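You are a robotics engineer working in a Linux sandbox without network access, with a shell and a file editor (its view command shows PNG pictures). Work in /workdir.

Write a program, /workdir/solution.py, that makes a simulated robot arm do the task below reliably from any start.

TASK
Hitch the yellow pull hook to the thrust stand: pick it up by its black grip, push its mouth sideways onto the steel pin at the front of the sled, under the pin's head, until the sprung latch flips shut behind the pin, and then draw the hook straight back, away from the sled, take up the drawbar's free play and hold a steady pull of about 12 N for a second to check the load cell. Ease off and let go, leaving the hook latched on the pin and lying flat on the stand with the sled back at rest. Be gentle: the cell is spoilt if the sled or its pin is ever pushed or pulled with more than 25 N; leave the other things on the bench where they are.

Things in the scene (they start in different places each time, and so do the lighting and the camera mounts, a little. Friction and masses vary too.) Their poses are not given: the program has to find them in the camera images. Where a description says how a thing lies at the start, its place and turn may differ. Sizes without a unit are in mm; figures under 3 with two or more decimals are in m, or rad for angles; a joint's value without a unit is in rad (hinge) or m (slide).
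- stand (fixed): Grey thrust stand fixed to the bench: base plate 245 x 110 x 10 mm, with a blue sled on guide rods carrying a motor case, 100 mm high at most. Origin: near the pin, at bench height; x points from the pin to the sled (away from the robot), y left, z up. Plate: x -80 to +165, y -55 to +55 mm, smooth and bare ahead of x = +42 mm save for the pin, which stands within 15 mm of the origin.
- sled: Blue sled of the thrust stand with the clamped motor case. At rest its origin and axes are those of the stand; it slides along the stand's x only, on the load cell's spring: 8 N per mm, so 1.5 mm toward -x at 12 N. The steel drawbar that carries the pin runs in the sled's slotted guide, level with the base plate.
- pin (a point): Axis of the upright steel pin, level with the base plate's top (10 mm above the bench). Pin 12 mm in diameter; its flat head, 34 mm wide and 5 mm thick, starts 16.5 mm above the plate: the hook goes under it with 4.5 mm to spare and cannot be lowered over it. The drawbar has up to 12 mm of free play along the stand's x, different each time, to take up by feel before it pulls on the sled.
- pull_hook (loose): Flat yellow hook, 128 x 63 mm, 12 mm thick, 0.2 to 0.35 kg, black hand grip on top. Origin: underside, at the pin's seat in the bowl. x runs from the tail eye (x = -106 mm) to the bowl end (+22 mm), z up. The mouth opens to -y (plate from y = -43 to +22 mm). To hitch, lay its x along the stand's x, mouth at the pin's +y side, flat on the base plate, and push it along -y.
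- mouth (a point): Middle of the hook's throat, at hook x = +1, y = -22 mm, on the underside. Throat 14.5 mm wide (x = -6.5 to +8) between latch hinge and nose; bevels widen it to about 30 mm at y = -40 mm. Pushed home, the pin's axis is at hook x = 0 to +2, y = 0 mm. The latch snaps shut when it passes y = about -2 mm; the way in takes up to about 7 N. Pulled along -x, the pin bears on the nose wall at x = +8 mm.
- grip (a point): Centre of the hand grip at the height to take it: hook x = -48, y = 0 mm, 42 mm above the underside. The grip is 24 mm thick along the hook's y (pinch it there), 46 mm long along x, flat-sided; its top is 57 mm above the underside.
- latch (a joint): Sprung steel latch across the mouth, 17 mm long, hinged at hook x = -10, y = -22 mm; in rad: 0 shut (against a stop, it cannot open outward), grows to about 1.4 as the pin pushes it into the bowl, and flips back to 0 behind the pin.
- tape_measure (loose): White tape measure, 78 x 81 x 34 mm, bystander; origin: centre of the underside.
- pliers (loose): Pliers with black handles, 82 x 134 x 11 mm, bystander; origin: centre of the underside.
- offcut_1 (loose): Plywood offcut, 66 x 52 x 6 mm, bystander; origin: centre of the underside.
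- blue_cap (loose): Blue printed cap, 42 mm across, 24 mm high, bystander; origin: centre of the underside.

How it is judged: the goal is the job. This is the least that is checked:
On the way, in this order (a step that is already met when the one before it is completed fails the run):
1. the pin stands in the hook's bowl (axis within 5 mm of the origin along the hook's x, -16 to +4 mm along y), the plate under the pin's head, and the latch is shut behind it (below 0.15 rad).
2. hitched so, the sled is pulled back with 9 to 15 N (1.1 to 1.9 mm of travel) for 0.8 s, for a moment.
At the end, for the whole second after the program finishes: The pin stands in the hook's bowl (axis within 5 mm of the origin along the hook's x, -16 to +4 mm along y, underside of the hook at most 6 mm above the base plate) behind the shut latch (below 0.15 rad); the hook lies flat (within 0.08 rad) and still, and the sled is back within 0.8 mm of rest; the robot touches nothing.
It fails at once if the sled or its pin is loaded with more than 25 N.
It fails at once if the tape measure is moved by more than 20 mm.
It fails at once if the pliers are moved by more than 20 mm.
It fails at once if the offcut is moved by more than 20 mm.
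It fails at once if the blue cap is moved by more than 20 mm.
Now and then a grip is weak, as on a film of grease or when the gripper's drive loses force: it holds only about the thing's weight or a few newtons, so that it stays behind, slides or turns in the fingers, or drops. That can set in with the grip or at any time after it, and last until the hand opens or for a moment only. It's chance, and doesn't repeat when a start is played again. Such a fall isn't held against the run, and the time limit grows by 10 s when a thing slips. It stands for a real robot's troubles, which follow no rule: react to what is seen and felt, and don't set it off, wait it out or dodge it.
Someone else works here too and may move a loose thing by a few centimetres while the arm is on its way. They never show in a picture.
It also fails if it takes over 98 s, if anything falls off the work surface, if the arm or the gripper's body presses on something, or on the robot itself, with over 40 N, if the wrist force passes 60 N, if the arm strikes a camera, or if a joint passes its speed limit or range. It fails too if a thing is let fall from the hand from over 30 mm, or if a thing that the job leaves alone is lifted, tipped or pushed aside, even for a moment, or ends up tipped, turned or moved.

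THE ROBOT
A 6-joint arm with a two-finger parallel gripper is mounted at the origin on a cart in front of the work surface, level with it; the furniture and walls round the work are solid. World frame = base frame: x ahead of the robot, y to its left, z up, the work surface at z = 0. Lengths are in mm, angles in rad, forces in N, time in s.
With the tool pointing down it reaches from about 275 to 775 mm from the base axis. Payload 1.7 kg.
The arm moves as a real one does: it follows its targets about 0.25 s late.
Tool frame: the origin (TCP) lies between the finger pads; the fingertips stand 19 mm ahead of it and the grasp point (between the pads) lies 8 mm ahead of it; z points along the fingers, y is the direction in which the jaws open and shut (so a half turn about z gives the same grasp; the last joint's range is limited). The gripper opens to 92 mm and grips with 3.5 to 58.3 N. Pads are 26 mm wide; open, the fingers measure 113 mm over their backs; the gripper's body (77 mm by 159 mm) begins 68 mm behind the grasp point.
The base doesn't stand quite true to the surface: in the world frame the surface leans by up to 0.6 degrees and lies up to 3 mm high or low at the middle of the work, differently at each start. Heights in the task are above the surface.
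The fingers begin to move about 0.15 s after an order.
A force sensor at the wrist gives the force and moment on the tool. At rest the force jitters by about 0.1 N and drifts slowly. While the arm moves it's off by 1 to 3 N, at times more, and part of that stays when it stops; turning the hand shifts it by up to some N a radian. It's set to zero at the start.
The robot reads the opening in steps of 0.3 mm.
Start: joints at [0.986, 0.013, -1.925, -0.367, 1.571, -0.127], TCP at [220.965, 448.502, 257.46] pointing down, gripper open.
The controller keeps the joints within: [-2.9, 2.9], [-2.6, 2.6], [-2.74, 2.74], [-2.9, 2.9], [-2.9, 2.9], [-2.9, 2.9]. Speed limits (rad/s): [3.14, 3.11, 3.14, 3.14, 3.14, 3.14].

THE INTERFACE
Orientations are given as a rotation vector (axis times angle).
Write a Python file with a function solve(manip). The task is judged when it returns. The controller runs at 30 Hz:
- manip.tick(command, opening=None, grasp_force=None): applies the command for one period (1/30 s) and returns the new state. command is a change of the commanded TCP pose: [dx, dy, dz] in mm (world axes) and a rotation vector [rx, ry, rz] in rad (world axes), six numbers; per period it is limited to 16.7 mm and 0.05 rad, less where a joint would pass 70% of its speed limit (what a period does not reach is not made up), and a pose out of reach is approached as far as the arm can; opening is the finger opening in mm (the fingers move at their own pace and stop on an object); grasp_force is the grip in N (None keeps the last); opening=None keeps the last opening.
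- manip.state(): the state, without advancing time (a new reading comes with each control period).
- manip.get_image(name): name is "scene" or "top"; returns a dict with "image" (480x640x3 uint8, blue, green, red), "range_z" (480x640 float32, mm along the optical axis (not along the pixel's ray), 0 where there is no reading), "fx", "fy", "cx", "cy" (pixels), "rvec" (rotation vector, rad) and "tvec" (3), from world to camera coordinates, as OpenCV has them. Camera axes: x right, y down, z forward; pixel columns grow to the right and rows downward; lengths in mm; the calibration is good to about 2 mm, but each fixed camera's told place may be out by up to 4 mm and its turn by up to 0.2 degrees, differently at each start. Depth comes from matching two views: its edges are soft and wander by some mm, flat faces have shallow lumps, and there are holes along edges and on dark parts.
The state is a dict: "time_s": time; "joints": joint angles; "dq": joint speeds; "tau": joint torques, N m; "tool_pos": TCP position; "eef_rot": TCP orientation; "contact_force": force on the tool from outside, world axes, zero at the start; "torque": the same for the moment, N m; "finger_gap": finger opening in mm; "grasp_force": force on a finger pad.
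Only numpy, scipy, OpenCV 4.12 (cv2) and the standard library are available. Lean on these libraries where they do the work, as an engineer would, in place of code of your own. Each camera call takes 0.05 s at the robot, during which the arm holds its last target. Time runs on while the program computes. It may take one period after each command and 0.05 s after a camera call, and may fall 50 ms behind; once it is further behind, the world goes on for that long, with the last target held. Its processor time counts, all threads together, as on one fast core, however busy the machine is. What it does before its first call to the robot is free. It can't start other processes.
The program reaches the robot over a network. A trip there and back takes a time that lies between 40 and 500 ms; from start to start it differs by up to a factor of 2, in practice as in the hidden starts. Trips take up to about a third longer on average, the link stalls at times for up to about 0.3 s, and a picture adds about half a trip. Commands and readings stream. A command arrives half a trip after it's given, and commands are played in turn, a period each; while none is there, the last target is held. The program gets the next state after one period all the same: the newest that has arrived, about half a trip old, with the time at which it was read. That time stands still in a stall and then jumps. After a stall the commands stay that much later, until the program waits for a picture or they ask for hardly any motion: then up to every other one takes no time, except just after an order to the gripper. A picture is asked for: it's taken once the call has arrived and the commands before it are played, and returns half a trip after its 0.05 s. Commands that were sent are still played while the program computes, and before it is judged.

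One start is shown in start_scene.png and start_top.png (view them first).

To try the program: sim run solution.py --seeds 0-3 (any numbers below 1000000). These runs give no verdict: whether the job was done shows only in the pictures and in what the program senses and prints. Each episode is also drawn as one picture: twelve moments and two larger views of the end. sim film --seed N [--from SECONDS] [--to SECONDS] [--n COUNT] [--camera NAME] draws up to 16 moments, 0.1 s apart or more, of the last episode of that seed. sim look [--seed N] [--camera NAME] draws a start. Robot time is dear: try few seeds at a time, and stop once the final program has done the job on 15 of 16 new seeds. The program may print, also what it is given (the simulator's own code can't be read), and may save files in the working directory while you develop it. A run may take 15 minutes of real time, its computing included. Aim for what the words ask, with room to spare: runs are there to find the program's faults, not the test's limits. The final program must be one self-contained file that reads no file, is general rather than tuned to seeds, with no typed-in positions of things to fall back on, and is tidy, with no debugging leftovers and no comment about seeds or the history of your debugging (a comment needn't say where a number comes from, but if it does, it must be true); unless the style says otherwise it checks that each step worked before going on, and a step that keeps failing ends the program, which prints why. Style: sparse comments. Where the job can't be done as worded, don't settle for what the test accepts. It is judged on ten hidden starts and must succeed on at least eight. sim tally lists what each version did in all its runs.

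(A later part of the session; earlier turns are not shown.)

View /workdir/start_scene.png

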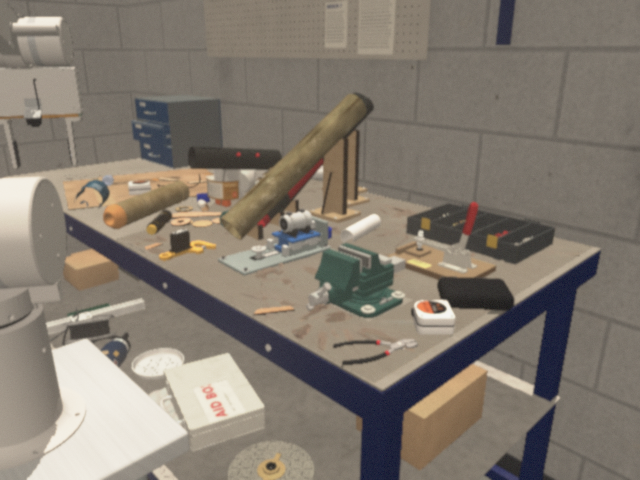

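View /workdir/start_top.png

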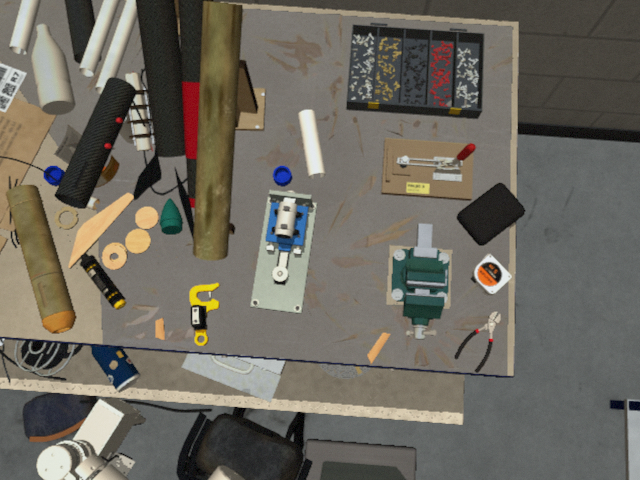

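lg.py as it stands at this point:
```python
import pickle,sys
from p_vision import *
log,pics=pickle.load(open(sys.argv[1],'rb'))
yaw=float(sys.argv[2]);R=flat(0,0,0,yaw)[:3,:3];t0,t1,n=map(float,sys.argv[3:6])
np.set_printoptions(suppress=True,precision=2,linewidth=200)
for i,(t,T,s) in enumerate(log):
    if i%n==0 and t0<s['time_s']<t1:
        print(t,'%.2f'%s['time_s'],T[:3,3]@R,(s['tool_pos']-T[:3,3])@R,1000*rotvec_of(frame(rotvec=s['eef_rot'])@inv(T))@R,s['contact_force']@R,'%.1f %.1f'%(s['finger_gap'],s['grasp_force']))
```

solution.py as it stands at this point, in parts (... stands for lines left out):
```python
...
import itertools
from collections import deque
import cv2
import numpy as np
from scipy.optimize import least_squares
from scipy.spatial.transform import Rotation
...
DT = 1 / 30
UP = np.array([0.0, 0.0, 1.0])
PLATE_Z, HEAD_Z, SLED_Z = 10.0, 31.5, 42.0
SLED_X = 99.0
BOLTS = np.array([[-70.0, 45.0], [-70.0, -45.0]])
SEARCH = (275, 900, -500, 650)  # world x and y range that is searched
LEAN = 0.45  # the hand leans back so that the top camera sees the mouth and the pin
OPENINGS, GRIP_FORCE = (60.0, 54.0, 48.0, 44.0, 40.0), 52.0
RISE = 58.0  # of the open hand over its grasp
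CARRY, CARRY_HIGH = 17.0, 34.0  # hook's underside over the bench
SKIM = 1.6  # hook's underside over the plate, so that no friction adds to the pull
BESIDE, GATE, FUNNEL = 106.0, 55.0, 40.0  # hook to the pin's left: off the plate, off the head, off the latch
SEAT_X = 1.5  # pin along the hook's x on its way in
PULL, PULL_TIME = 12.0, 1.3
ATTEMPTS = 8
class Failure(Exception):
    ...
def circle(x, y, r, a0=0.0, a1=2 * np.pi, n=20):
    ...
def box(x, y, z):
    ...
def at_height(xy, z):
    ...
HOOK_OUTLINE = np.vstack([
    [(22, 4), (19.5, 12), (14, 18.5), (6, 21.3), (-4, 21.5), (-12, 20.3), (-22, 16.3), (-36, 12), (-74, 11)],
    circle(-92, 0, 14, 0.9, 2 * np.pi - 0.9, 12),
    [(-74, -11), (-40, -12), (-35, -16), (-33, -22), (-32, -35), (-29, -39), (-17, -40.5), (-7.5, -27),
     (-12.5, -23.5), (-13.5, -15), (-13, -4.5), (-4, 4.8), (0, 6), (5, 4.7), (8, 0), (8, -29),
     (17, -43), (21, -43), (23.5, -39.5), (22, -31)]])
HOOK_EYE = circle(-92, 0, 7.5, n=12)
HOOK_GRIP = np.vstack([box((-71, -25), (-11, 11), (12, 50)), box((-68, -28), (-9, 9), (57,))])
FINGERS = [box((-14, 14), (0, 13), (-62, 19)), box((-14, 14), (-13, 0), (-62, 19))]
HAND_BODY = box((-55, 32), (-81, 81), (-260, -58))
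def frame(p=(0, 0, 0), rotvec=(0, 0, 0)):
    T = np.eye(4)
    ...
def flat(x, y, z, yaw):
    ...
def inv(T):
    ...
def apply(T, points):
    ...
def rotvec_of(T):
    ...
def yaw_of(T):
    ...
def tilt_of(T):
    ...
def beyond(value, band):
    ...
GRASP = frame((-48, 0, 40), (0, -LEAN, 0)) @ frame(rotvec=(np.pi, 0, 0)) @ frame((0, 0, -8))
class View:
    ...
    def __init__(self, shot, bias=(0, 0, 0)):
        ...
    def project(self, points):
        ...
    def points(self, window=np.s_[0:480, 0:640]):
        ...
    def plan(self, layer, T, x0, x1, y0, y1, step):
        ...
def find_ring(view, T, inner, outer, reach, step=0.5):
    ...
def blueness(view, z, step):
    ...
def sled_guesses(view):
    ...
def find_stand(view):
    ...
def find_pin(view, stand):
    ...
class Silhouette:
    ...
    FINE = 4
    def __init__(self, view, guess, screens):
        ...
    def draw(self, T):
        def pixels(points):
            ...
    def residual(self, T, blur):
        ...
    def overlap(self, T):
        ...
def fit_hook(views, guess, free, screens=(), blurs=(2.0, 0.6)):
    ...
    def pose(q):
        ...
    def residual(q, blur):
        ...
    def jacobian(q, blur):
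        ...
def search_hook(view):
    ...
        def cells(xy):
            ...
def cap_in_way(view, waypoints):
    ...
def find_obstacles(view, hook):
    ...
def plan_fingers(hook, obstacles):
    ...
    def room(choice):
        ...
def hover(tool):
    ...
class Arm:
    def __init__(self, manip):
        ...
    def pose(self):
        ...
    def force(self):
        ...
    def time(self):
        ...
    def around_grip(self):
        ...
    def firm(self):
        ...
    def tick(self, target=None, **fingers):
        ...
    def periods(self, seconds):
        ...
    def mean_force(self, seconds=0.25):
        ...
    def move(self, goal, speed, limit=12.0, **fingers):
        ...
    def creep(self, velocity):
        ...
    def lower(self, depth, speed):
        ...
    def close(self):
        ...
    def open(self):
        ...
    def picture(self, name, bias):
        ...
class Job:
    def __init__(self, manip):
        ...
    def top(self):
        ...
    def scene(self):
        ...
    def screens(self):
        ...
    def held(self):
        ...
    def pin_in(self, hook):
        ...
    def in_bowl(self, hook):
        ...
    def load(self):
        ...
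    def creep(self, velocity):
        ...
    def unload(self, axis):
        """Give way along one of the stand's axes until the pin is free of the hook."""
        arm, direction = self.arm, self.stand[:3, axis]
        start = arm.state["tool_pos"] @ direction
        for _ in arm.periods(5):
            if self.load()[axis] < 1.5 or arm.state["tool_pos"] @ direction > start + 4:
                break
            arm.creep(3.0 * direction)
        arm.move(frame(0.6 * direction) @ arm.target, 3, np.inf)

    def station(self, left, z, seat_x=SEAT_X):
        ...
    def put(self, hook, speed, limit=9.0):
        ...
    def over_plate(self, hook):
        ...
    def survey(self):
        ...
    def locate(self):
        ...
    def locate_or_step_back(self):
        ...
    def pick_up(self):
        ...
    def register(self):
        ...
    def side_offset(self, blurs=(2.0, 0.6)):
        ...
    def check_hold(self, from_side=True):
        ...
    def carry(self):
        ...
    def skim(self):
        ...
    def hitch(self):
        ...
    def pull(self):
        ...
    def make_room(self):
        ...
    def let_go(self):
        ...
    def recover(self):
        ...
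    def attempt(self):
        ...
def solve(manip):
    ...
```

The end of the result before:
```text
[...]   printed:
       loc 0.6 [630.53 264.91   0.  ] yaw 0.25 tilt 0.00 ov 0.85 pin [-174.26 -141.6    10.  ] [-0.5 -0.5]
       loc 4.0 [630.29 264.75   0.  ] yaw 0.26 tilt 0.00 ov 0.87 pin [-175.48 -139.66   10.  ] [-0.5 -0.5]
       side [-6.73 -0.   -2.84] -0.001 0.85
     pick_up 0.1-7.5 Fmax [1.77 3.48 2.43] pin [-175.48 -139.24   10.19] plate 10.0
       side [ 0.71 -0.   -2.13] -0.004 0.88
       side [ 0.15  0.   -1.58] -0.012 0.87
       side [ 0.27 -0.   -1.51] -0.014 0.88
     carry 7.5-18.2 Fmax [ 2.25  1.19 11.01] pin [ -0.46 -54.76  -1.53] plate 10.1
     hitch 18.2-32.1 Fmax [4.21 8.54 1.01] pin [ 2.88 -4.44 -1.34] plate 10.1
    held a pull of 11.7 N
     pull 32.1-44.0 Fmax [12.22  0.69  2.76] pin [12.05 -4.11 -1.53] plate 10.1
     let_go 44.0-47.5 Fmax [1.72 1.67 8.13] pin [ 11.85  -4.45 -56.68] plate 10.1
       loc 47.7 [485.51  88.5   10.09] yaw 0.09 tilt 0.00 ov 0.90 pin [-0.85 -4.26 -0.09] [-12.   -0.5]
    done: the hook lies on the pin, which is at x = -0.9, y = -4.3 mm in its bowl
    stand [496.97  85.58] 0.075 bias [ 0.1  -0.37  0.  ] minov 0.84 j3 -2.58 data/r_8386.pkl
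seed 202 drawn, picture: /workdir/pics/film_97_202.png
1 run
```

```bash
cd /workdir; python3 - <<'E'
s=open('solution.py').read()
a="arm.move(frame(0.6 * direction) @ arm.target, 3, np.inf)"
assert a in s
s=s.replace(a,"arm.move(frame(0.2 * direction) @ arm.target, 3, np.inf)")
open('solution.py','w').write(s)
E
python3 -m pyflakes solution.py; awk 'length>120' solution.py; sed -n '/^class Arm/,$p' solution.py; sim run solution.py --seeds 300-303
```

```text
class Arm:
    def __init__(self, manip):
        self.manip = manip
        self.state = manip.state()
        self.start = self.target = self.pose
        self.forces = deque([np.array(self.state["contact_force"])], maxlen=4)
        self.stale = 0
        self.slack = 0
        self.opening = OPENINGS[0]
        self.closed = self.watch_grip = False

    @property
    def pose(self):
        return frame(self.state["tool_pos"], self.state["eef_rot"])

    @property
    def force(self):
        return np.mean(self.forces, axis=0)

    @property
    def time(self):
        return self.state["time_s"]

    @property
    def around_grip(self):
        return self.closed and self.state["finger_gap"] > 15

    @property
    def firm(self):
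        return 21 < self.state["finger_gap"] < 27.5 and self.state["grasp_force"] > GRIP_FORCE / 2

    def tick(self, target=None, **fingers):
        target = self.target if target is None else target
        command = np.r_[target[:3, 3] - self.target[:3, 3], rotvec_of(target @ inv(self.target))]
        before = self.time
        self.target, self.state = target, self.manip.tick(command, **fingers)
        self.stale = 0 if self.time > before else self.stale + 1
        if not self.stale:
            self.forces.append(np.array(self.state["contact_force"]))
            self.slack = 0 if self.firm else self.slack + 1
        if self.watch_grip and self.slack > 3:
            raise Failure("the grip went slack")

    def periods(self, seconds):
        return range(int(np.ceil(seconds / DT)))

    def mean_force(self, seconds=0.25):
        readings = []
        while len(readings) < seconds / DT:
            self.tick()
            if not self.stale:
                readings.append(self.state["contact_force"])
        return np.mean(readings, axis=0)

    def move(self, goal, speed, limit=12.0, **fingers):
        """Smooth straight move that waits for the arm; backs off if the force changes by `limit`."""
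        start, zero = self.target, self.force
        shift, turn = goal[:3, 3] - start[:3, 3], rotvec_of(goal @ inv(start))
        n = len(self.periods(max(np.linalg.norm(shift) / speed, np.linalg.norm(turn) / 0.5, 0.3)))
        for i in range(1, n + 50):
            u = min(i / n, 1)
            u = u * u * (3 - 2 * u)
            T = frame(rotvec=turn * u) @ start
            T[:3, 3] = start[:3, 3] + shift * u
            self.tick(T, **(fingers if i == 1 else {}))
            if np.linalg.norm(self.force - zero) > limit:
                self.move(frame(-3 * shift / max(np.linalg.norm(shift), 3)) @ self.pose, 100, np.inf)
                raise Failure("the hand met something on its way")
            there = np.linalg.norm(self.state["tool_pos"] - goal[:3, 3]) < 1.0
            if i > n + 10 and there and np.abs(self.state["dq"]).max() < 0.008:
                return

    def creep(self, velocity):
        """One period of slow motion; holds while readings are late or the arm is far behind."""
        lead = (self.target[:3, 3] - self.state["tool_pos"]) @ velocity
        if self.stale > 1 or lead > 5.0 * np.linalg.norm(velocity):
            self.tick()
        else:
            self.tick(frame(velocity * DT) @ self.target)

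    def lower(self, depth, speed):
        """Go down by at most `depth`; tells whether something was touched."""
        zero, floor = self.mean_force(0.15)[2], self.state["tool_pos"][2] - depth
        for _ in self.periods(depth / speed + 3):
            self.creep(-speed * UP)
            if self.force[2] - zero > 2.0:
                return True
            if self.state["tool_pos"][2] < floor:
                break
        return False

    def close(self):
        self.closed = True
        self.tick(opening=0.0, grasp_force=GRIP_FORCE)
        for i in self.periods(2.0):
            self.tick()
            if i > 20 and self.firm:
                self.watch_grip = True
                return
        raise Failure("the fingers did not close firmly on the grip")

    def open(self):
        self.closed = self.watch_grip = False
        self.tick(opening=self.opening)
        for _ in self.periods(2.5):
            if abs(self.state["finger_gap"] - self.opening) < 4:
                return
            self.tick()
        raise Failure("the fingers did not open")

    def picture(self, name, bias):
        view = View(self.manip.get_image(name), bias)
        self.state = self.manip.state()
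        return view


class Job:
    def __init__(self, manip):
        self.arm = Arm(manip)
        self.top_bias = np.zeros(3)
        self.scene_bias = np.zeros(3)  # on top of top_bias
        self.stand = self.pin = self.hook = self.view = self.obstacles = None
        self.plate_z = PLATE_Z
        self.hold = inv(GRASP)  # hook in the tool's frame
        self.zero = np.zeros(3)
        self.at_pin = self.latched = self.pulled = False

    def top(self):
        self.view = self.arm.picture("top", self.top_bias)
        return self.view

    def scene(self):
        return self.arm.picture("scene", self.top_bias + self.scene_bias)

    def screens(self):
        """Solids that may hide the hook."""
        half = np.array([0, self.arm.state["finger_gap"] / 2, 0])
        hand = [apply(self.arm.pose, part) for part in (HAND_BODY, FINGERS[0] + half, FINGERS[1] - half)]
        return hand + [np.vstack([at_height(circle(*self.pin[:2], 17), z) for z in (HEAD_Z - 5, HEAD_Z)])]

    def held(self):
        return self.arm.pose @ self.hold

    def pin_in(self, hook):
        return apply(inv(hook), self.pin)

    def in_bowl(self, hook):
        x, y, _ = self.pin_in(hook)
        return abs(x - 1) < 4.5 and -15 < y < 3.5

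    def load(self):
        """Force on the hook in the stand's axes."""
        return (self.arm.force - self.zero) @ self.stand[:3, :3]

    def creep(self, velocity):
        self.arm.creep(self.stand[:3, :3] @ velocity)

    def unload(self, axis):
        """Give way along one of the stand's axes until the pin is free of the hook."""
        arm, direction = self.arm, self.stand[:3, axis]
        start = arm.state["tool_pos"] @ direction
        for _ in arm.periods(5):
            if self.load()[axis] < 1.5 or arm.state["tool_pos"] @ direction > start + 4:
                break
            arm.creep(3.0 * direction)
        arm.move(frame(0.2 * direction) @ arm.target, 3, np.inf)

    def station(self, left, z, seat_x=SEAT_X):
        """Hook pose in line with the stand, `left` mm to the side of the pin."""
        return flat(*self.pin[:2], z, yaw_of(self.stand)) @ frame((-seat_x, left, 0))

    def put(self, hook, speed, limit=9.0):
        self.arm.move(hook @ inv(self.hold), speed, limit)

    def over_plate(self, hook):
        x, y, _ = apply(inv(self.stand) @ hook, at_height(HOOK_OUTLINE, 0)).T
        return bool(((x > -80) & (x < 165) & (abs(y) < 55)).any())

    def survey(self):
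        view = self.top()
        stand = find_stand(view)
        self.pin = find_pin(view, stand)
        if self.pin is None:
            raise Failure("the pin is not seen")
        self.obstacles = find_obstacles(view, search_hook(view))
        self.stand = stand

    def locate(self):
        """Find the loose hook, and the pin if it can be seen."""
        view = self.top()
        pin = find_pin(view, self.stand)
        if pin is not None:
            self.pin = pin
        elif self.at_pin:
            raise Failure("the pin is not seen")
        screens = self.screens()
        hook, overlap = None, 0.0
        if self.hook is not None:
            hook, overlap = fit_hook([view], flat(*self.hook[:3, 3], yaw_of(self.hook)), (0, 1, 5), screens)
        if overlap < 0.78:
            hook, overlap = max([(hook, overlap), fit_hook([view], search_hook(view), (0, 1, 5), screens)],
                                key=lambda fit: fit[1])
        if overlap < 0.55:
            raise Failure("the hook is not seen")
        x, y, _ = apply(inv(self.stand) @ hook, (-45, 0, 0))
        level = flat(*hook[:2, 3], self.plate_z if x > -78 and abs(y) < 54 else 0.0, yaw_of(hook))
        hook, _ = fit_hook([view], level, (0, 1, 5), screens)
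        if self.over_plate(hook) and not (x > -72 and abs(y) < 46):
            leaning, _ = fit_hook([view, self.scene()], hook, range(6), screens, (3.0, 1.5, 0.6))
            if tilt_of(leaning) > 0.1:
                hook = leaning
        self.hook = hook
        return hook

    def locate_or_step_back(self):
        try:
            return self.locate()
        except Failure:
            self.arm.move(self.arm.start, 200)
            return self.locate()

    def pick_up(self):
        arm = self.arm
        for _ in range(5):
            hook = self.locate_or_step_back()
            arm.opening, shift, room = plan_fingers(hook, self.obstacles - self.top_bias)
            if self.latched:
                shift = max(self.pin_in(hook)[1] + 2.5, 0)  # not to squeeze the bowl on the pin
            grasp = hook @ frame((0, shift, 0)) @ GRASP
            above = hover(grasp)
            off = inv(above) @ arm.pose
            in_line = abs(off[1, 3]) < max(room / 2, 2.5) and np.linalg.norm(rotvec_of(off)) < 0.1
            if in_line and np.linalg.norm(off[:3, 3]) < 14:
                break
            arm.move(above, 180, opening=arm.opening)
        else:
            raise Failure("the hook does not stay in one place")
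        arm.target = arm.pose  # at rest and free: drops any offset between orders and arm
        arm.open()
        speed, limit = (45, 12) if room > 9 else (9, 6)
        arm.move(grasp, speed, limit)
        self.zero = arm.mean_force(0.15)
        seen, overlap = fit_hook([self.top()], hook, (0, 1, 5), self.screens())
        if overlap < 0.55 or np.linalg.norm((seen - hook)[:3, 3]) > 5:
            raise Failure("the hook was moved")
        self.hold = inv(GRASP)
        arm.close()
        self.register()
        x, y, _ = self.pin_in(self.held())
        self.at_pin = abs(hook[2, 3] - self.plate_z) < 1 and tilt_of(hook) < 0.1 and abs(x) < 20 and -GATE - 5 < y < 5
        self.latched = self.latched and self.in_bowl(self.held())

    def register(self):
        """The fingers have centred the hook, which shows how far the cameras are out."""
        hook, screens = self.held(), self.screens()
        seen, overlap = fit_hook([self.top()], hook, (0, 1, 5), screens, (3.0, 1.5, 0.6))
        dx, dy, _ = apply(inv(hook), seen[:3, 3])
        if overlap < 0.55 or abs(dx) > 10 or abs(dy) > 14:
            raise Failure("the hook is not in the fingers")
        self.hold = self.hold @ frame((dx, 0, 0))
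        shift = dy * hook[:3, 1] * (1, 1, 0)
        self.top_bias = self.top_bias + shift
        self.stand, self.pin = frame(-shift) @ self.stand, self.pin - shift
        if not self.over_plate(hook):
            slide, _, _ = self.side_offset((4.0, 2.0, 0.6))
            self.scene_bias = self.scene_bias + hook[:3, :3] @ slide

    def side_offset(self, blurs=(2.0, 0.6)):
        """Slide and pitch of the hook between the fingers, as the scene camera has them."""
        hook = self.held()
        seen, overlap = fit_hook([self.scene()], hook, (0, 2, 4), self.screens(), blurs)
        off, middle = inv(hook) @ seen, np.array([-45, 0, 6])
        return apply(off, middle) - middle, rotvec_of(off)[1], overlap

    def check_hold(self, from_side=True):
        """Make sure the hook sits as it was taken, and measure the pin against it."""
        view, hook = self.top(), self.held()
        pin = find_pin(view, self.stand)
        seen, overlap = fit_hook([view], hook, (0, 1, 5), self.screens())
        off = (seen - hook)[:3, 3]
        if overlap < 0.6 or np.linalg.norm(off) > 4.5:
            raise Failure("the hook slid in the fingers")
        if pin is not None and np.linalg.norm(pin - hook[:3, 3]) < BESIDE + 10:
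            self.pin = pin - off
        if from_side:
            slide, pitch, overlap = self.side_offset()
            if overlap < 0.5 or abs(slide[2]) > 5 or abs(pitch) > 0.05:
                raise Failure("the hook sank or turned in the fingers")

    def carry(self):
        """Bring the hook onto the plate, its mouth facing the pin."""
        hook = self.held()
        blocked = cap_in_way(self.view, [hook, self.station(BESIDE, 0), self.station(GATE, 0)])
        z = CARRY_HIGH if blocked else CARRY
        if self.over_plate(hook):
            z = max(z, self.plate_z + 8)
        self.put(flat(*hook[:2, 3], z, yaw_of(hook)), 30, 15)
        self.check_hold()
        if not self.over_plate(hook):
            self.put(self.station(BESIDE, z), 80)
            self.check_hold()
        self.put(self.station(GATE, z, -0.5), 30)
        if blocked:
            self.put(self.station(GATE, CARRY, -0.5), 20)
        if not self.arm.lower(self.held()[2, 3] - PLATE_Z + 6, 4.0):
            raise Failure("the plate was not felt")
        plate_z = self.held()[2, 3]
        self.put(self.station(GATE, plate_z + SKIM, -0.5), 10, np.inf)
        self.check_hold()
        self.zero = self.arm.mean_force()
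        self.plate_z, self.at_pin = plate_z, True

    def skim(self):
        """Lift a hook that lies at the pin just off the plate; line it up if it is latched."""
        hook = self.held()
        self.put(flat(*hook[:2, 3], self.plate_z + SKIM, yaw_of(hook)), 10, np.inf)
        self.check_hold(from_side=False)
        self.zero[2] = self.arm.mean_force()[2]
        if self.latched:
            x, y, _ = self.pin_in(self.held())
            self.put(self.station(np.clip(-y, 2, 8), self.plate_z + SKIM, min(x, 2)), 5)

    def hitch(self):
        """Push the mouth over the pin to the firm stop beyond the latch, then free it of load."""
        z = self.plate_z + SKIM
        self.put(self.station(-self.pin_in(self.held())[1], z), 5)
        for _ in self.arm.periods(22):
            fx, fy, fz = self.load()
            to_go = -self.pin_in(self.held())[1]
            if to_go < 2.5 and fy > 5:
                break
            if fy > 11.5 or to_go < -5:
                raise Failure("the hook does not go onto the pin")
            speed = np.clip(0.5 * (14 - fy), 0, 7.0 if to_go > 7 else 3.0)
            self.creep((0.3 * beyond(fx, 3), -speed, 0.2 * beyond(fz, 3)))
        else:
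            raise Failure("the hook did not reach its seat")
        self.latched = True  # the latch flips shut 2 mm short of the seat
        self.unload(1)
        self.check_hold(from_side=False)
        self.latched = self.in_bowl(self.held()) and self.pin_in(self.held())[1] > -8
        if not self.latched:
            raise Failure("the pin is not in the bowl")

    def pull(self):
        """Take up the free play, hold the pull, and ease off."""
        arm, axis = self.arm, self.stand[:3, 0]
        rest = arm.mean_force()
        if abs((rest - self.zero) @ axis) < 2:
            self.zero = rest
        start = arm.state["tool_pos"] @ axis
        loaded_at, steady = 0.0, []
        for _ in arm.periods(22):
            fx, fy, _ = self.load()
            travel = start - arm.state["tool_pos"] @ axis
            if fx < 3:
                loaded_at = travel
            if travel > 19 or travel - loaded_at > 4.5:
                raise Failure("the grip slid during the pull")
            steady = steady + [(arm.time, arm.force @ axis)] if abs(fx - PULL) < 1.0 else []
            if steady and arm.time - steady[0][0] > PULL_TIME:
                break
            speed = 2.5 if fx < 2.5 else 0.22 * (PULL - fx) + 0.2 * np.clip(PULL - fx, -1, 1)
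            self.creep((-speed, 0.3 * beyond(fy, 2), 0))
        else:
            raise Failure("the pull did not steady")
        self.unload(0)
        self.zero = arm.mean_force()
        pull = np.mean(steady, axis=0)[1] - self.zero @ axis
        if abs(pull - PULL) > 2:
            raise Failure(f"the pull was {pull:.1f} N")
        print(f"held a pull of {pull:.1f} N")
        self.pulled = True

    def make_room(self):
        """After a failure, bring the hook to where it will lie still when let go."""
        arm = self.arm
        if self.at_pin and not self.latched:
            seen, overlap = fit_hook([self.top()], self.held(), (0, 1, 5), self.screens(), (3.0, 1.5, 0.6))
            self.latched = overlap > 0.6 and self.in_bowl(seen) and self.pin_in(seen)[1] > -3
        if self.latched:
            if self.load()[0] > 2:
                self.unload(0)
        elif self.at_pin:
            for _ in arm.periods(8):
                to_go = FUNNEL + self.pin_in(self.held())[1]
                if abs(to_go) < 3 or self.load()[1] * np.sign(to_go) < -6:
                    break
                self.creep((0, 7 * np.sign(to_go), 0))
        elif self.over_plate(self.held()):
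            self.put(self.station(BESIDE, self.held()[2, 3]), 35, 20)

    def let_go(self):
        """Set the hook down, open the hand and raise it."""
        arm = self.arm
        arm.watch_grip = False
        if arm.around_grip:
            hook = self.held()
            height = hook[2, 3] - (self.plate_z if self.over_plate(hook) else 0)
            if height > 0.6:
                arm.lower(height + 3, np.clip(height / 2, 2.0, 6.0))
            self.hook = self.held()
        arm.open()
        if self.held()[2, 3] < RISE - 6:
            arm.move(hover(arm.pose), 70, 20)

    def recover(self):
        self.arm.watch_grip = False
        try:
            if self.arm.around_grip:
                self.make_room()
        finally:
            self.let_go()

    def attempt(self):
        if self.stand is None:
            self.survey()
        if not (self.latched and self.pulled):
            self.pick_up()
            if self.at_pin:
                self.skim()
            else:
                self.carry()
            if not self.latched:
                self.hitch()
            self.pull()
            self.let_go()
        hook = self.locate_or_step_back()
        if not self.in_bowl(hook) or tilt_of(hook) > 0.08:
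            self.latched = self.pulled = False
            raise Failure("the hook is not left flat on the pin")
        x, y, _ = self.pin_in(hook)
        print(f"done: the hook lies on the pin, which is at x = {x:.1f}, y = {y:.1f} mm in its bowl")


def solve(manip):
    job = Job(manip)
    for _ in range(ATTEMPTS):
        try:
            job.attempt()
            return
        except Failure as why:
            print(f"{job.arm.time:.1f} s: {why}")
        try:
            job.recover()
        except Failure as why:
            print(f"{job.arm.time:.1f} s: while letting go, {why}")
    print(f"giving up after {ATTEMPTS} attempts")
seed 300: ran (84.52 s, 0.68 s of it while the program computed)
  peaks (forces smoothed over 0.04 s; joint_speed as a share of its limit): {'wrist_N': 14.77, 'joint_speed': 0.3}; upsets: ['pull_hook was moved 15 mm at 2.4 s']
  printed:
    37.6 s: the grip slid during the pull
    62.2 s: the pull was 15.0 N
    held a pull of 11.7 N
    done: the hook lies on the pin, which is at x = 0.7, y = -3.9 mm in its bowl
seed 301: ran (49.53 s, 0.68 s of it while the program computed)
  peaks (forces smoothed over 0.04 s; joint_speed as a share of its limit): {'wrist_N': 13.13, 'joint_speed': 0.23}; upsets: ['pull_hook was moved 23 mm at 2.4 s']
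  printed:
    held a pull of 11.5 N
    done: the hook lies on the pin, which is at x = 0.7, y = -4.2 mm in its bowl
seed 302: ran (48.49 s, 0.78 s of it while the program computed)
  peaks (forces smoothed over 0.04 s; joint_speed as a share of its limit): {'wrist_N': 13.07, 'joint_speed': 0.31}; upsets: ['pull_hook was moved 35 mm at 2.4 s']
  printed:
    held a pull of 11.9 N
    done: the hook lies on the pin, which is at x = 0.7, y = -4.8 mm in its bowl
seed 303: ran (46.26 s, 0.6 s of it while the program computed)
  peaks (forces smoothed over 0.04 s; joint_speed as a share of its limit): {'wrist_N': 13.45, 'joint_speed': 0.32}
  printed:
    held a pull of 11.8 N
    done: the hook lies on the pin, which is at x = 0.3, y = -3.7 mm in its bowl
seed 300 drawn, picture: /workdir/pics/film_101_300.png
seed 301 drawn, picture: /workdir/pics/film_101_301.png
seed 302 drawn, picture: /workdir/pics/film_101_302.png
seed 303 drawn, picture: /workdir/pics/film_101_303.png
4 run
```

```bash
cd /workdir; sim film --seed 300 --from 30 --to 66 --n 12 --camera top; cp pics/part_*_300.png b.png 2>/dev/null; cat solution.py dbg_tail.py > dbg.py; sim run dbg.py --seeds 300 | tee o.txt; f=$(grep -o 'data/r_[0-9]*.pkl' o.txt); y=$(grep '^ *stand' o.txt | sed 's/.*\] \(-\?0\.[0-9]*\) bias.*/\1/'); python3 lg.py $f $y 28 66 12 | cut -c1-150
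```

```text
picture: /workdir/pics/part_2_300.png
seed 300: ran (46.5 s, 0.96 s of it while the program computed)
  peaks (forces smoothed over 0.04 s; joint_speed as a share of its limit): {'wrist_N': 13.53, 'joint_speed': 0.31}; upsets: ['pull_hook was moved 15 mm at 2.6 s']
  printed:
       loc 0.6 [591.2  280.41   0.  ] yaw 0.14 tilt 0.00 ov 0.85 pin [ -81.08 -177.53   10.  ] [-6.  0.]
       loc 4.0 [576.69 273.92   0.  ] yaw 0.18 tilt 0.00 ov 0.89 pin [ -71.35 -170.98   10.  ] [-6.  0.]
       loc 5.1 [576.8  273.99   0.  ] yaw 0.18 tilt 0.00 ov 0.86 pin [ -71.68 -170.95   10.  ] [-6.  0.]
       side [ 1.65 -0.   -0.17] -0.018 0.82
     pick_up 0.1-8.4 Fmax [1.99 3.16 2.18] pin [ -72.24 -170.48   10.01] plate 10.0
       side [ 1.2  -0.   -1.62] -0.014 0.85
       side [ 0.99  0.   -1.58] -0.014 0.86
       side [ 0.12 -0.   -1.56] -0.017 0.88
     carry 8.4-17.5 Fmax [1.76 1.31 8.82] pin [ -0.13 -54.38  -1.47] plate 9.9
     hitch 17.5-31.5 Fmax [1.38 8.49 1.39] pin [ 2.26 -3.63 -0.93] plate 9.9
    held a pull of 11.7 N
     pull 31.5-41.5 Fmax [12.11  1.83  2.17] pin [ 7.73 -3.76 -1.31] plate 9.9
     let_go 41.5-45.0 Fmax [1.55 0.69 6.82] pin [  7.57  -3.77 -56.58] plate 9.9
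       loc 45.1 [530.26  97.74   9.87] yaw -0.10 tilt 0.00 ov 0.92 pin [ 0.65 -4.09  0.13] [-12.   -0.5]
    done: the hook lies on the pin, which is at x = 0.7, y = -4.1 mm in its bowl
    stand [542.48  92.89] -0.102 bias [ 0.08 -0.46  0.  ] minov 0.85 j3 -2.41 data/r_9945.pkl
seed 300 drawn, picture: /workdir/pics/film_102_300.png
1 run
hitch 28.35 [470.92 147.3   58.67] [-0.09  0.99  0.12] [ 0.48 -0.1   0.53] [-0.54  0.89 -2.53] 23.9 51.6
hitch 28.75 [470.92 146.1   58.67] [-0.2   1.75  0.07] [1.77 0.12 2.35] [ 0.07  5.89 -3.14] 23.9 51.6
hitch 29.15 [470.92 147.3   58.67] [-0.29  0.39  0.09] [2.57 0.28 3.37] [-0.09  7.39 -3.3 ] 23.9 51.6
hitch 29.55 [470.92 148.5   58.67] [-0.3  -0.8   0.09] [2.57 0.3  3.37] [-0.03  7.42 -3.36] 23.9 51.6
hitch 29.95 [470.91 149.7   58.67] [-0.3  -1.99  0.08] [3.74 0.33 1.12] [ 0.38  8.4  -3.51] 23.9 51.6
hitch 30.35 [470.91 150.9   58.67] [-0.51 -2.88  0.04] [ 2.4   0.12 -0.88] [-0.03  5.2  -2.61] 23.9 51.6
hitch 30.74 [470.91 151.86  58.67] [-0.33 -2.42 -0.51] [-1.37  1.2  -2.63] [-0.67 -0.51 -2.58] 23.9 51.6
hitch 31.15 [470.91 152.    58.67] [-0.33 -0.34 -0.47] [-0.46  1.01 -0.04] [-0.66 -0.44 -2.89] 23.9 51.6
pull 31.69 [470.91 152.    58.67] [-0.31 -0.14 -0.48] [-0.34  1.01  0.08] [-0.76 -0.19 -2.62] 23.9 51.6
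pull 32.08 [470.   152.    58.67] [ 0.64 -0.07 -0.37] [-0.23  0.81  0.1 ] [-0.95 -0.04 -2.7 ] 23.9 51.6
pull 32.49 [469.   152.    58.67] [1.15 0.06 0.05] [ 0.17 -0.1   0.16] [-0.08 -0.53 -2.97] 23.9 51.6
pull 32.89 [468.   152.    58.67] [ 0.71 -0.02  0.07] [ 0.15 -0.01  0.2 ] [ 0.1  -0.31 -2.97] 23.9 51.6
pull 33.29 [467.   152.    58.67] [ 0.68 -0.07  0.1 ] [ 0.05 -0.09  0.1 ] [-0.21 -0.46 -2.55] 23.9 51.6
pull 33.69 [466.   152.    58.67] [ 0.7  -0.08  0.18] [ 0.04 -0.27  0.08] [ 0.06 -0.29 -2.61] 23.9 51.6
pull 34.09 [465.   152.    58.67] [ 0.72 -0.06  0.24] [ 0.07 -0.39  0.11] [-0.32 -0.51 -2.48] 23.9 51.6
pull 34.49 [464.   152.    58.67] [ 0.75 -0.04  0.31] [ 0.15 -0.53  0.14] [-0.1  -0.54 -2.83] 23.9 51.6
pull 34.89 [463.   152.    58.67] [ 0.78 -0.03  0.39] [ 0.18 -0.69  0.13] [-0.14 -0.51 -2.91] 23.9 51.6
pull 35.29 [462.   152.    58.67] [ 1.04 -0.06  0.65] [ 0.23 -1.52 -0.03] [ 2.18 -0.85 -3.06] 23.9 51.6
pull 35.69 [461.21 152.    58.67] [ 1.19 -0.12  0.94] [ 0.29 -2.54 -0.29] [ 5.72 -0.39 -3.91] 23.9 51.6
pull 36.09 [460.7  152.    58.67] [ 1.34 -0.17  1.24] [ 0.36 -3.55 -0.45] [ 7.7  -0.   -3.91] 23.9 51.6
pull 36.49 [460.34 152.    58.67] [ 1.46 -0.19  1.44] [ 0.46 -4.24 -0.6 ] [ 9.03 -0.27 -4.54] 23.9 51.6
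pull 36.89 [460.07 152.    58.67] [ 1.56 -0.23  1.58] [ 0.48 -4.74 -0.78] [ 9.61 -0.05 -4.16] 23.9 51.6
pull 37.29 [459.86 152.    58.67] [ 1.66 -0.25  1.7 ] [ 0.5  -5.17 -0.78] [10.13  0.18 -4.42] 23.9 51.6
pull 37.69 [459.71 152.    58.67] [ 1.72 -0.28  1.8 ] [ 0.61 -5.48 -0.98] [10.58  0.08 -4.1 ] 23.9 51.6
pull 38.09 [459.63 152.    58.67] [ 1.73 -0.3   1.85] [ 0.65 -5.66 -0.99] [10.86 -0.11 -4.76] 23.9 51.6
pull 38.49 [459.6  152.    58.67] [ 1.73 -0.3   1.86] [ 0.65 -5.69 -0.98] [11.2  -0.31 -4.74] 23.9 51.6
pull 38.89 [460.09 152.    58.67] [ 1.24 -0.32  1.9 ] [ 0.63 -5.85 -1.01] [11.16  0.15 -4.73] 23.9 51.6
pull 39.29 [461.29 152.    58.67] [ 0.04 -0.33  1.89] [ 0.62 -5.82 -1.02] [10.96 -0.13 -4.91] 23.9 51.6
pull 39.69 [462.49 152.    58.67] [-0.74 -0.24  1.86] [ 0.57 -5.79 -1.06] [ 7.72 -1.3  -3.17] 23.9 51.6
pull 40.09 [463.69 152.    58.67] [-1.28 -0.07  1.53] [ 0.32 -4.73 -1.04] [ 4.26 -0.3  -1.8 ] 23.9 51.6
pull 40.49 [464.89 152.    58.67] [-1.63  0.42  0.23] [-0.04 -0.12  0.6 ] [ 0.58 -0.04 -2.36] 23.9 51.6
pull 40.89 [465.29 152.    58.67] [-0.96  0.82 -0.25] [-0.12  0.86  2.03] [-0.81 -0.09 -2.53] 23.9 51.6
pull 41.28 [465.29 152.    58.67] [-0.27  0.08 -0.15] [-0.02  0.44  0.45] [-0.66 -0.22 -3.06] 23.9 51.6
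let_go 41.69 [465.29 152.    58.61] [-0.18 -0.07 -0.07] [-0.01  0.38  0.14] [-0.78 -0.08 -3.03] 23.9 51.6
let_go 42.09 [465.29 152.    57.81] [ 0.01 -0.03  0.85] [ 0.09 -0.08  0.15] [-0.9  -0.44 -2.68] 23.9 51.6
let_go 42.49 [465.29 152.    57.01] [-0.23 -0.09  0.28] [-0.26  1.36  0.15] [-0.66 -0.03 -2.8 ] 23.9 51.6
let_go 42.89 [465.29 152.    56.21] [-0.02 -0.04  0.74] [ 0.14 -0.33  0.15] [-1.15  0.07 -1.75] 23.9 51.6
let_go 43.29 [465.29 152.    55.87] [0.32 0.04 0.91] [ 0.55 -2.21  0.17] [-0.94 -0.32 -0.52] 25.7 0.0
let_go 43.69 [465.31 152.    67.02] [  0.05  -0.02 -10.89] [ 0.2  -0.74  0.14] [-0.85 -0.28  0.1 ] 60.0 0.0
let_go 44.09 [465.36 151.99 105.71] [  0.18   0.04 -28.07] [-0.22  1.07  0.02] [-0.58  0.31 -0.21] 60.0 0.0
let_go 44.49 [465.37 151.98 114.17] [ 0.66  0.16 -3.46] [ 0.65 -3.21  0.22] [-0.65 -0.02 -0.36] 60.0 0.0
let_go 44.89 [465.37 151.98 114.17] [-0.18 -0.05 -0.58] [-0.26  0.75  0.2 ] [-0.93 -0.18 -0.06] 60.0 0.0
```

```bash
cd /workdir; sim run solution.py --seeds 304-309 | grep -v drawn
```

```text
seed 304: ran (47.0 s, 0.68 s of it while the program computed)
  peaks (forces smoothed over 0.04 s; joint_speed as a share of its limit): {'wrist_N': 13.08, 'joint_speed': 0.23}
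  printed:
    held a pull of 11.7 N
    done: the hook lies on the pin, which is at x = 0.4, y = -4.9 mm in its bowl
seed 305: ran (48.19 s, 0.42 s of it while the program computed)
  peaks (forces smoothed over 0.04 s; joint_speed as a share of its limit): {'wrist_N': 13.11, 'joint_speed': 0.28}; upsets: ['pull_hook was moved 32 mm at 2.1 s']
  printed:
    held a pull of 11.7 N
    done: the hook lies on the pin, which is at x = 1.0, y = -4.4 mm in its bowl
seed 306: ran (49.1 s, 0.75 s of it while the program computed)
  peaks (forces smoothed over 0.04 s; joint_speed as a share of its limit): {'wrist_N': 12.71, 'joint_speed': 0.29}; upsets: ['pull_hook was moved 31 mm at 2.4 s']
  printed:
    held a pull of 11.4 N
    done: the hook lies on the pin, which is at x = 0.2, y = -4.0 mm in its bowl
seed 307: ran (49.07 s, 0.78 s of it while the program computed)
  peaks (forces smoothed over 0.04 s; joint_speed as a share of its limit): {'wrist_N': 13.34, 'joint_speed': 0.41}
  printed:
    held a pull of 11.5 N
    done: the hook lies on the pin, which is at x = -0.5, y = -3.7 mm in its bowl
seed 308: ran (47.18 s, 0.93 s of it while the program computed)
  peaks (forces smoothed over 0.04 s; joint_speed as a share of its limit): {'wrist_N': 13.03, 'joint_speed': 0.33}; upsets: ['pull_hook was moved 21 mm at 2.3 s']
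  printed:
    held a pull of 11.7 N
    done: the hook lies on the pin, which is at x = 1.1, y = -3.9 mm in its bowl
seed 309: ran (43.97 s, 0.7 s of it while the program computed)
  peaks (forces smoothed over 0.04 s; joint_speed as a share of its limit): {'wrist_N': 13.47, 'joint_speed': 0.25}
  printed:
    held a pull of 11.6 N
    done: the hook lies on the pin, which is at x = -0.1, y = -3.9 mm in its bowl
6 run
```

```bash
cd /workdir; sim run solution.py --seeds 310-315 | grep -v drawn; sim tally | tail -4; python3 - <<'E'
import cv2,glob,numpy as np
T=[];S=[]
for s in range(300,316):
    f=sorted(glob.glob(f'pics/film_*_{s}.png'),key=lambda f:int(f.split('_')[1]))[0];im=cv2.imread(f)
    t=im[675:,:600];hsv=cv2.cvtColor(t,cv2.COLOR_BGR2HSV);m=cv2.inRange(hsv,(15,170,130),(35,255,255));m[:190]=0;m[:,:200]=0;m[:,370:]=0
    y,x=[int(np.median(a)) for a in np.nonzero(m)]
    a=cv2.resize(t[y-35:y+35,x-35:x+35],None,fx=3.6,fy=3.6,interpolation=cv2.INTER_CUBIC);cv2.putText(a,str(s),(4,16),0,.6,(255,255,255),2)
    b=cv2.resize(im[675+180:675+290,600+170:600+330],(252,173),interpolation=cv2.INTER_CUBIC);T.append(np.vstack([a,b]))
cv2.imwrite('a.png',np.vstack([np.hstack(T[:8]),np.hstack(T[8:])]))
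E
```

View /workdir/a.png

```text
seed 310: ran (44.18 s, 0.52 s of it while the program computed)
  peaks (forces smoothed over 0.04 s; joint_speed as a share of its limit): {'wrist_N': 13.46, 'joint_speed': 0.31}
  printed:
    held a pull of 11.9 N
    done: the hook lies on the pin, which is at x = -0.5, y = -4.2 mm in its bowl
seed 311: ran (46.13 s, 0.7 s of it while the program computed)
  peaks (forces smoothed over 0.04 s; joint_speed as a share of its limit): {'wrist_N': 13.16, 'joint_speed': 0.17}
  printed:
    held a pull of 12.1 N
    done: the hook lies on the pin, which is at x = 1.4, y = -4.4 mm in its bowl
seed 312: ran (47.63 s, 0.72 s of it while the program computed)
  peaks (forces smoothed over 0.04 s; joint_speed as a share of its limit): {'wrist_N': 13.39, 'joint_speed': 0.29}; upsets: ['pull_hook was moved 31 mm at 2.6 s']
  printed:
    held a pull of 11.6 N
    done: the hook lies on the pin, which is at x = 0.6, y = -4.4 mm in its bowl
seed 313: ran (48.59 s, 0.82 s of it while the program computed)
  peaks (forces smoothed over 0.04 s; joint_speed as a share of its limit): {'wrist_N': 13.57, 'joint_speed': 0.21}; upsets: ['pull_hook was moved 16 mm at 2.7 s']
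  printed:
    held a pull of 12.0 N
    done: the hook lies on the pin, which is at x = 0.1, y = -4.1 mm in its bowl
seed 314: ran (47.93 s, 0.72 s of it while the program computed)
  peaks (forces smoothed over 0.04 s; joint_speed as a share of its limit): {'wrist_N': 13.36, 'joint_speed': 0.23}; upsets: ['pull_hook was moved 18 mm at 2.7 s']
  printed:
    held a pull of 11.6 N
    done: the hook lies on the pin, which is at x = 0.4, y = -4.3 mm in its bowl
seed 315: ran (42.97 s, 0.53 s of it while the program computed)
  peaks (forces smoothed over 0.04 s; joint_speed as a share of its limit): {'wrist_N': 13.24, 'joint_speed': 0.3}
  printed:
    held a pull of 11.8 N
    done: the hook lies on the pin, which is at x = -0.7, y = -3.2 mm in its bowl
6 run
version 9, dbg.py: 5 runs, on seeds 202,205,213,221,228; peak wrist force 63 N, highest fall 0 mm, largest shift of a thing to be left alone 0 mm
version 10, dbg.py: 2 runs, on seeds 202,221; peak wrist force 13 N, highest fall 0 mm, largest shift of a thing to be left alone 0 mm
version 11, solution.py as it stands: 16 runs, on seeds 300-315; peak wrist force 15 N, highest fall 0 mm, largest shift of a thing to be left alone 0 mm
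version 12, dbg.py: 1 runs, on seeds 300; peak wrist force 14 N, highest fall 0 mm, largest shift of a thing to be left alone 0 mm
```

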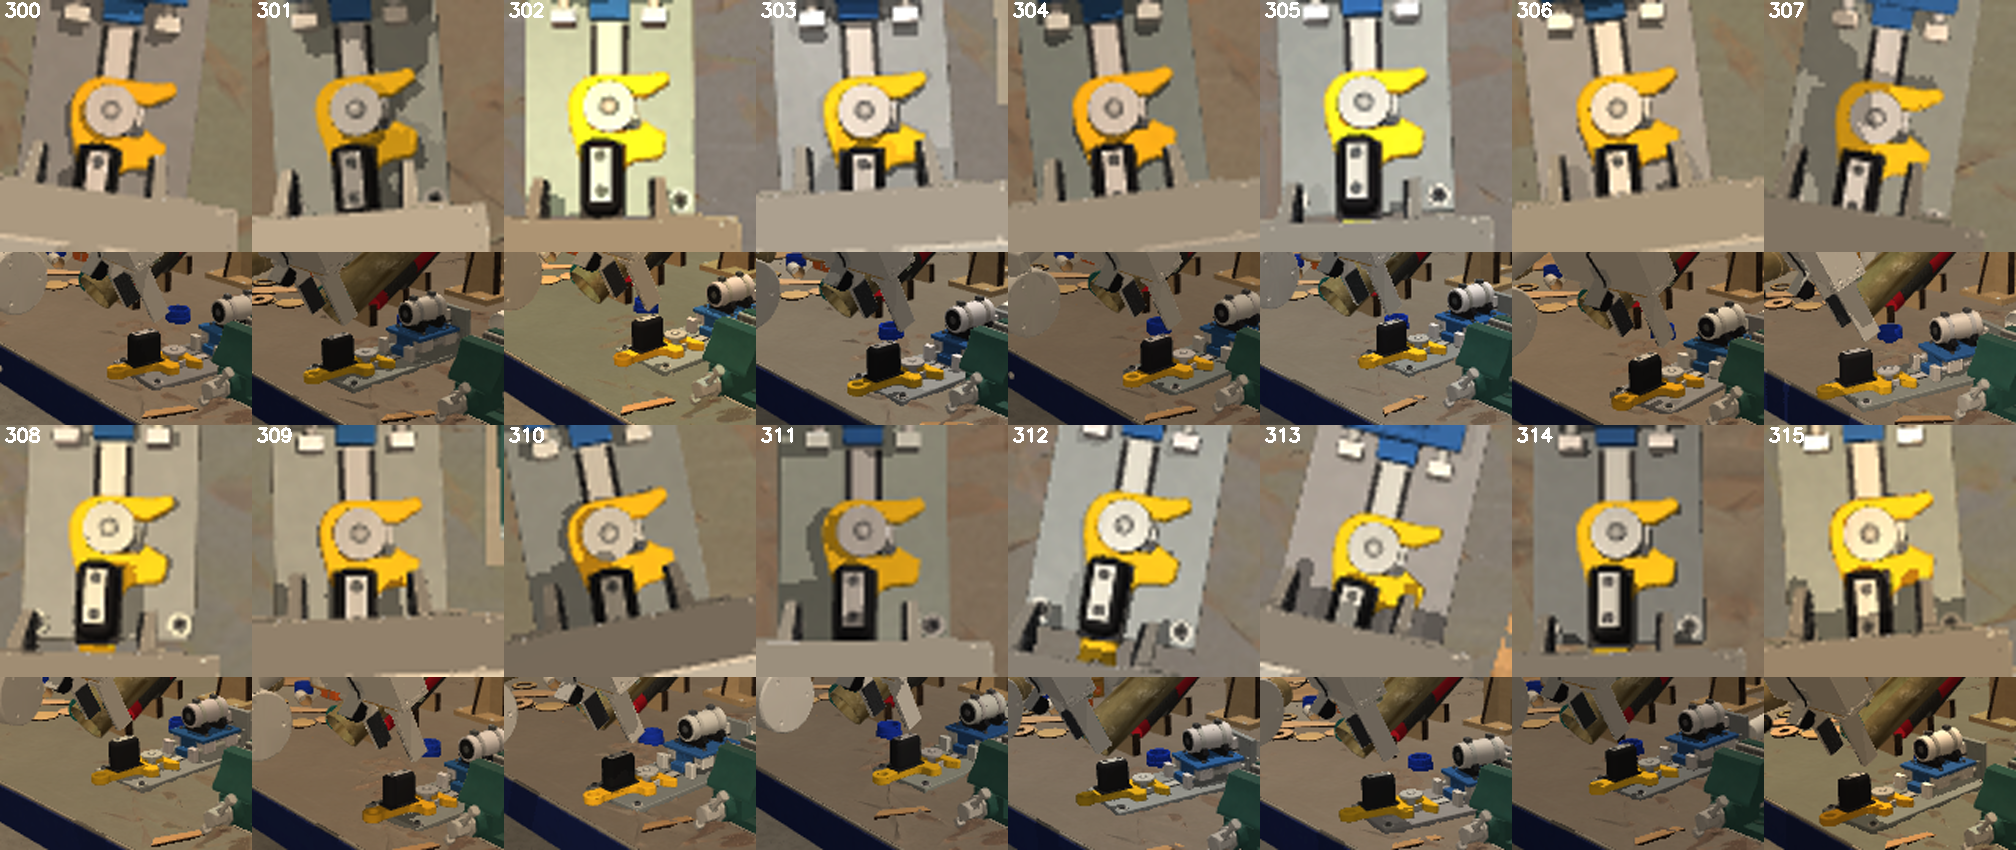

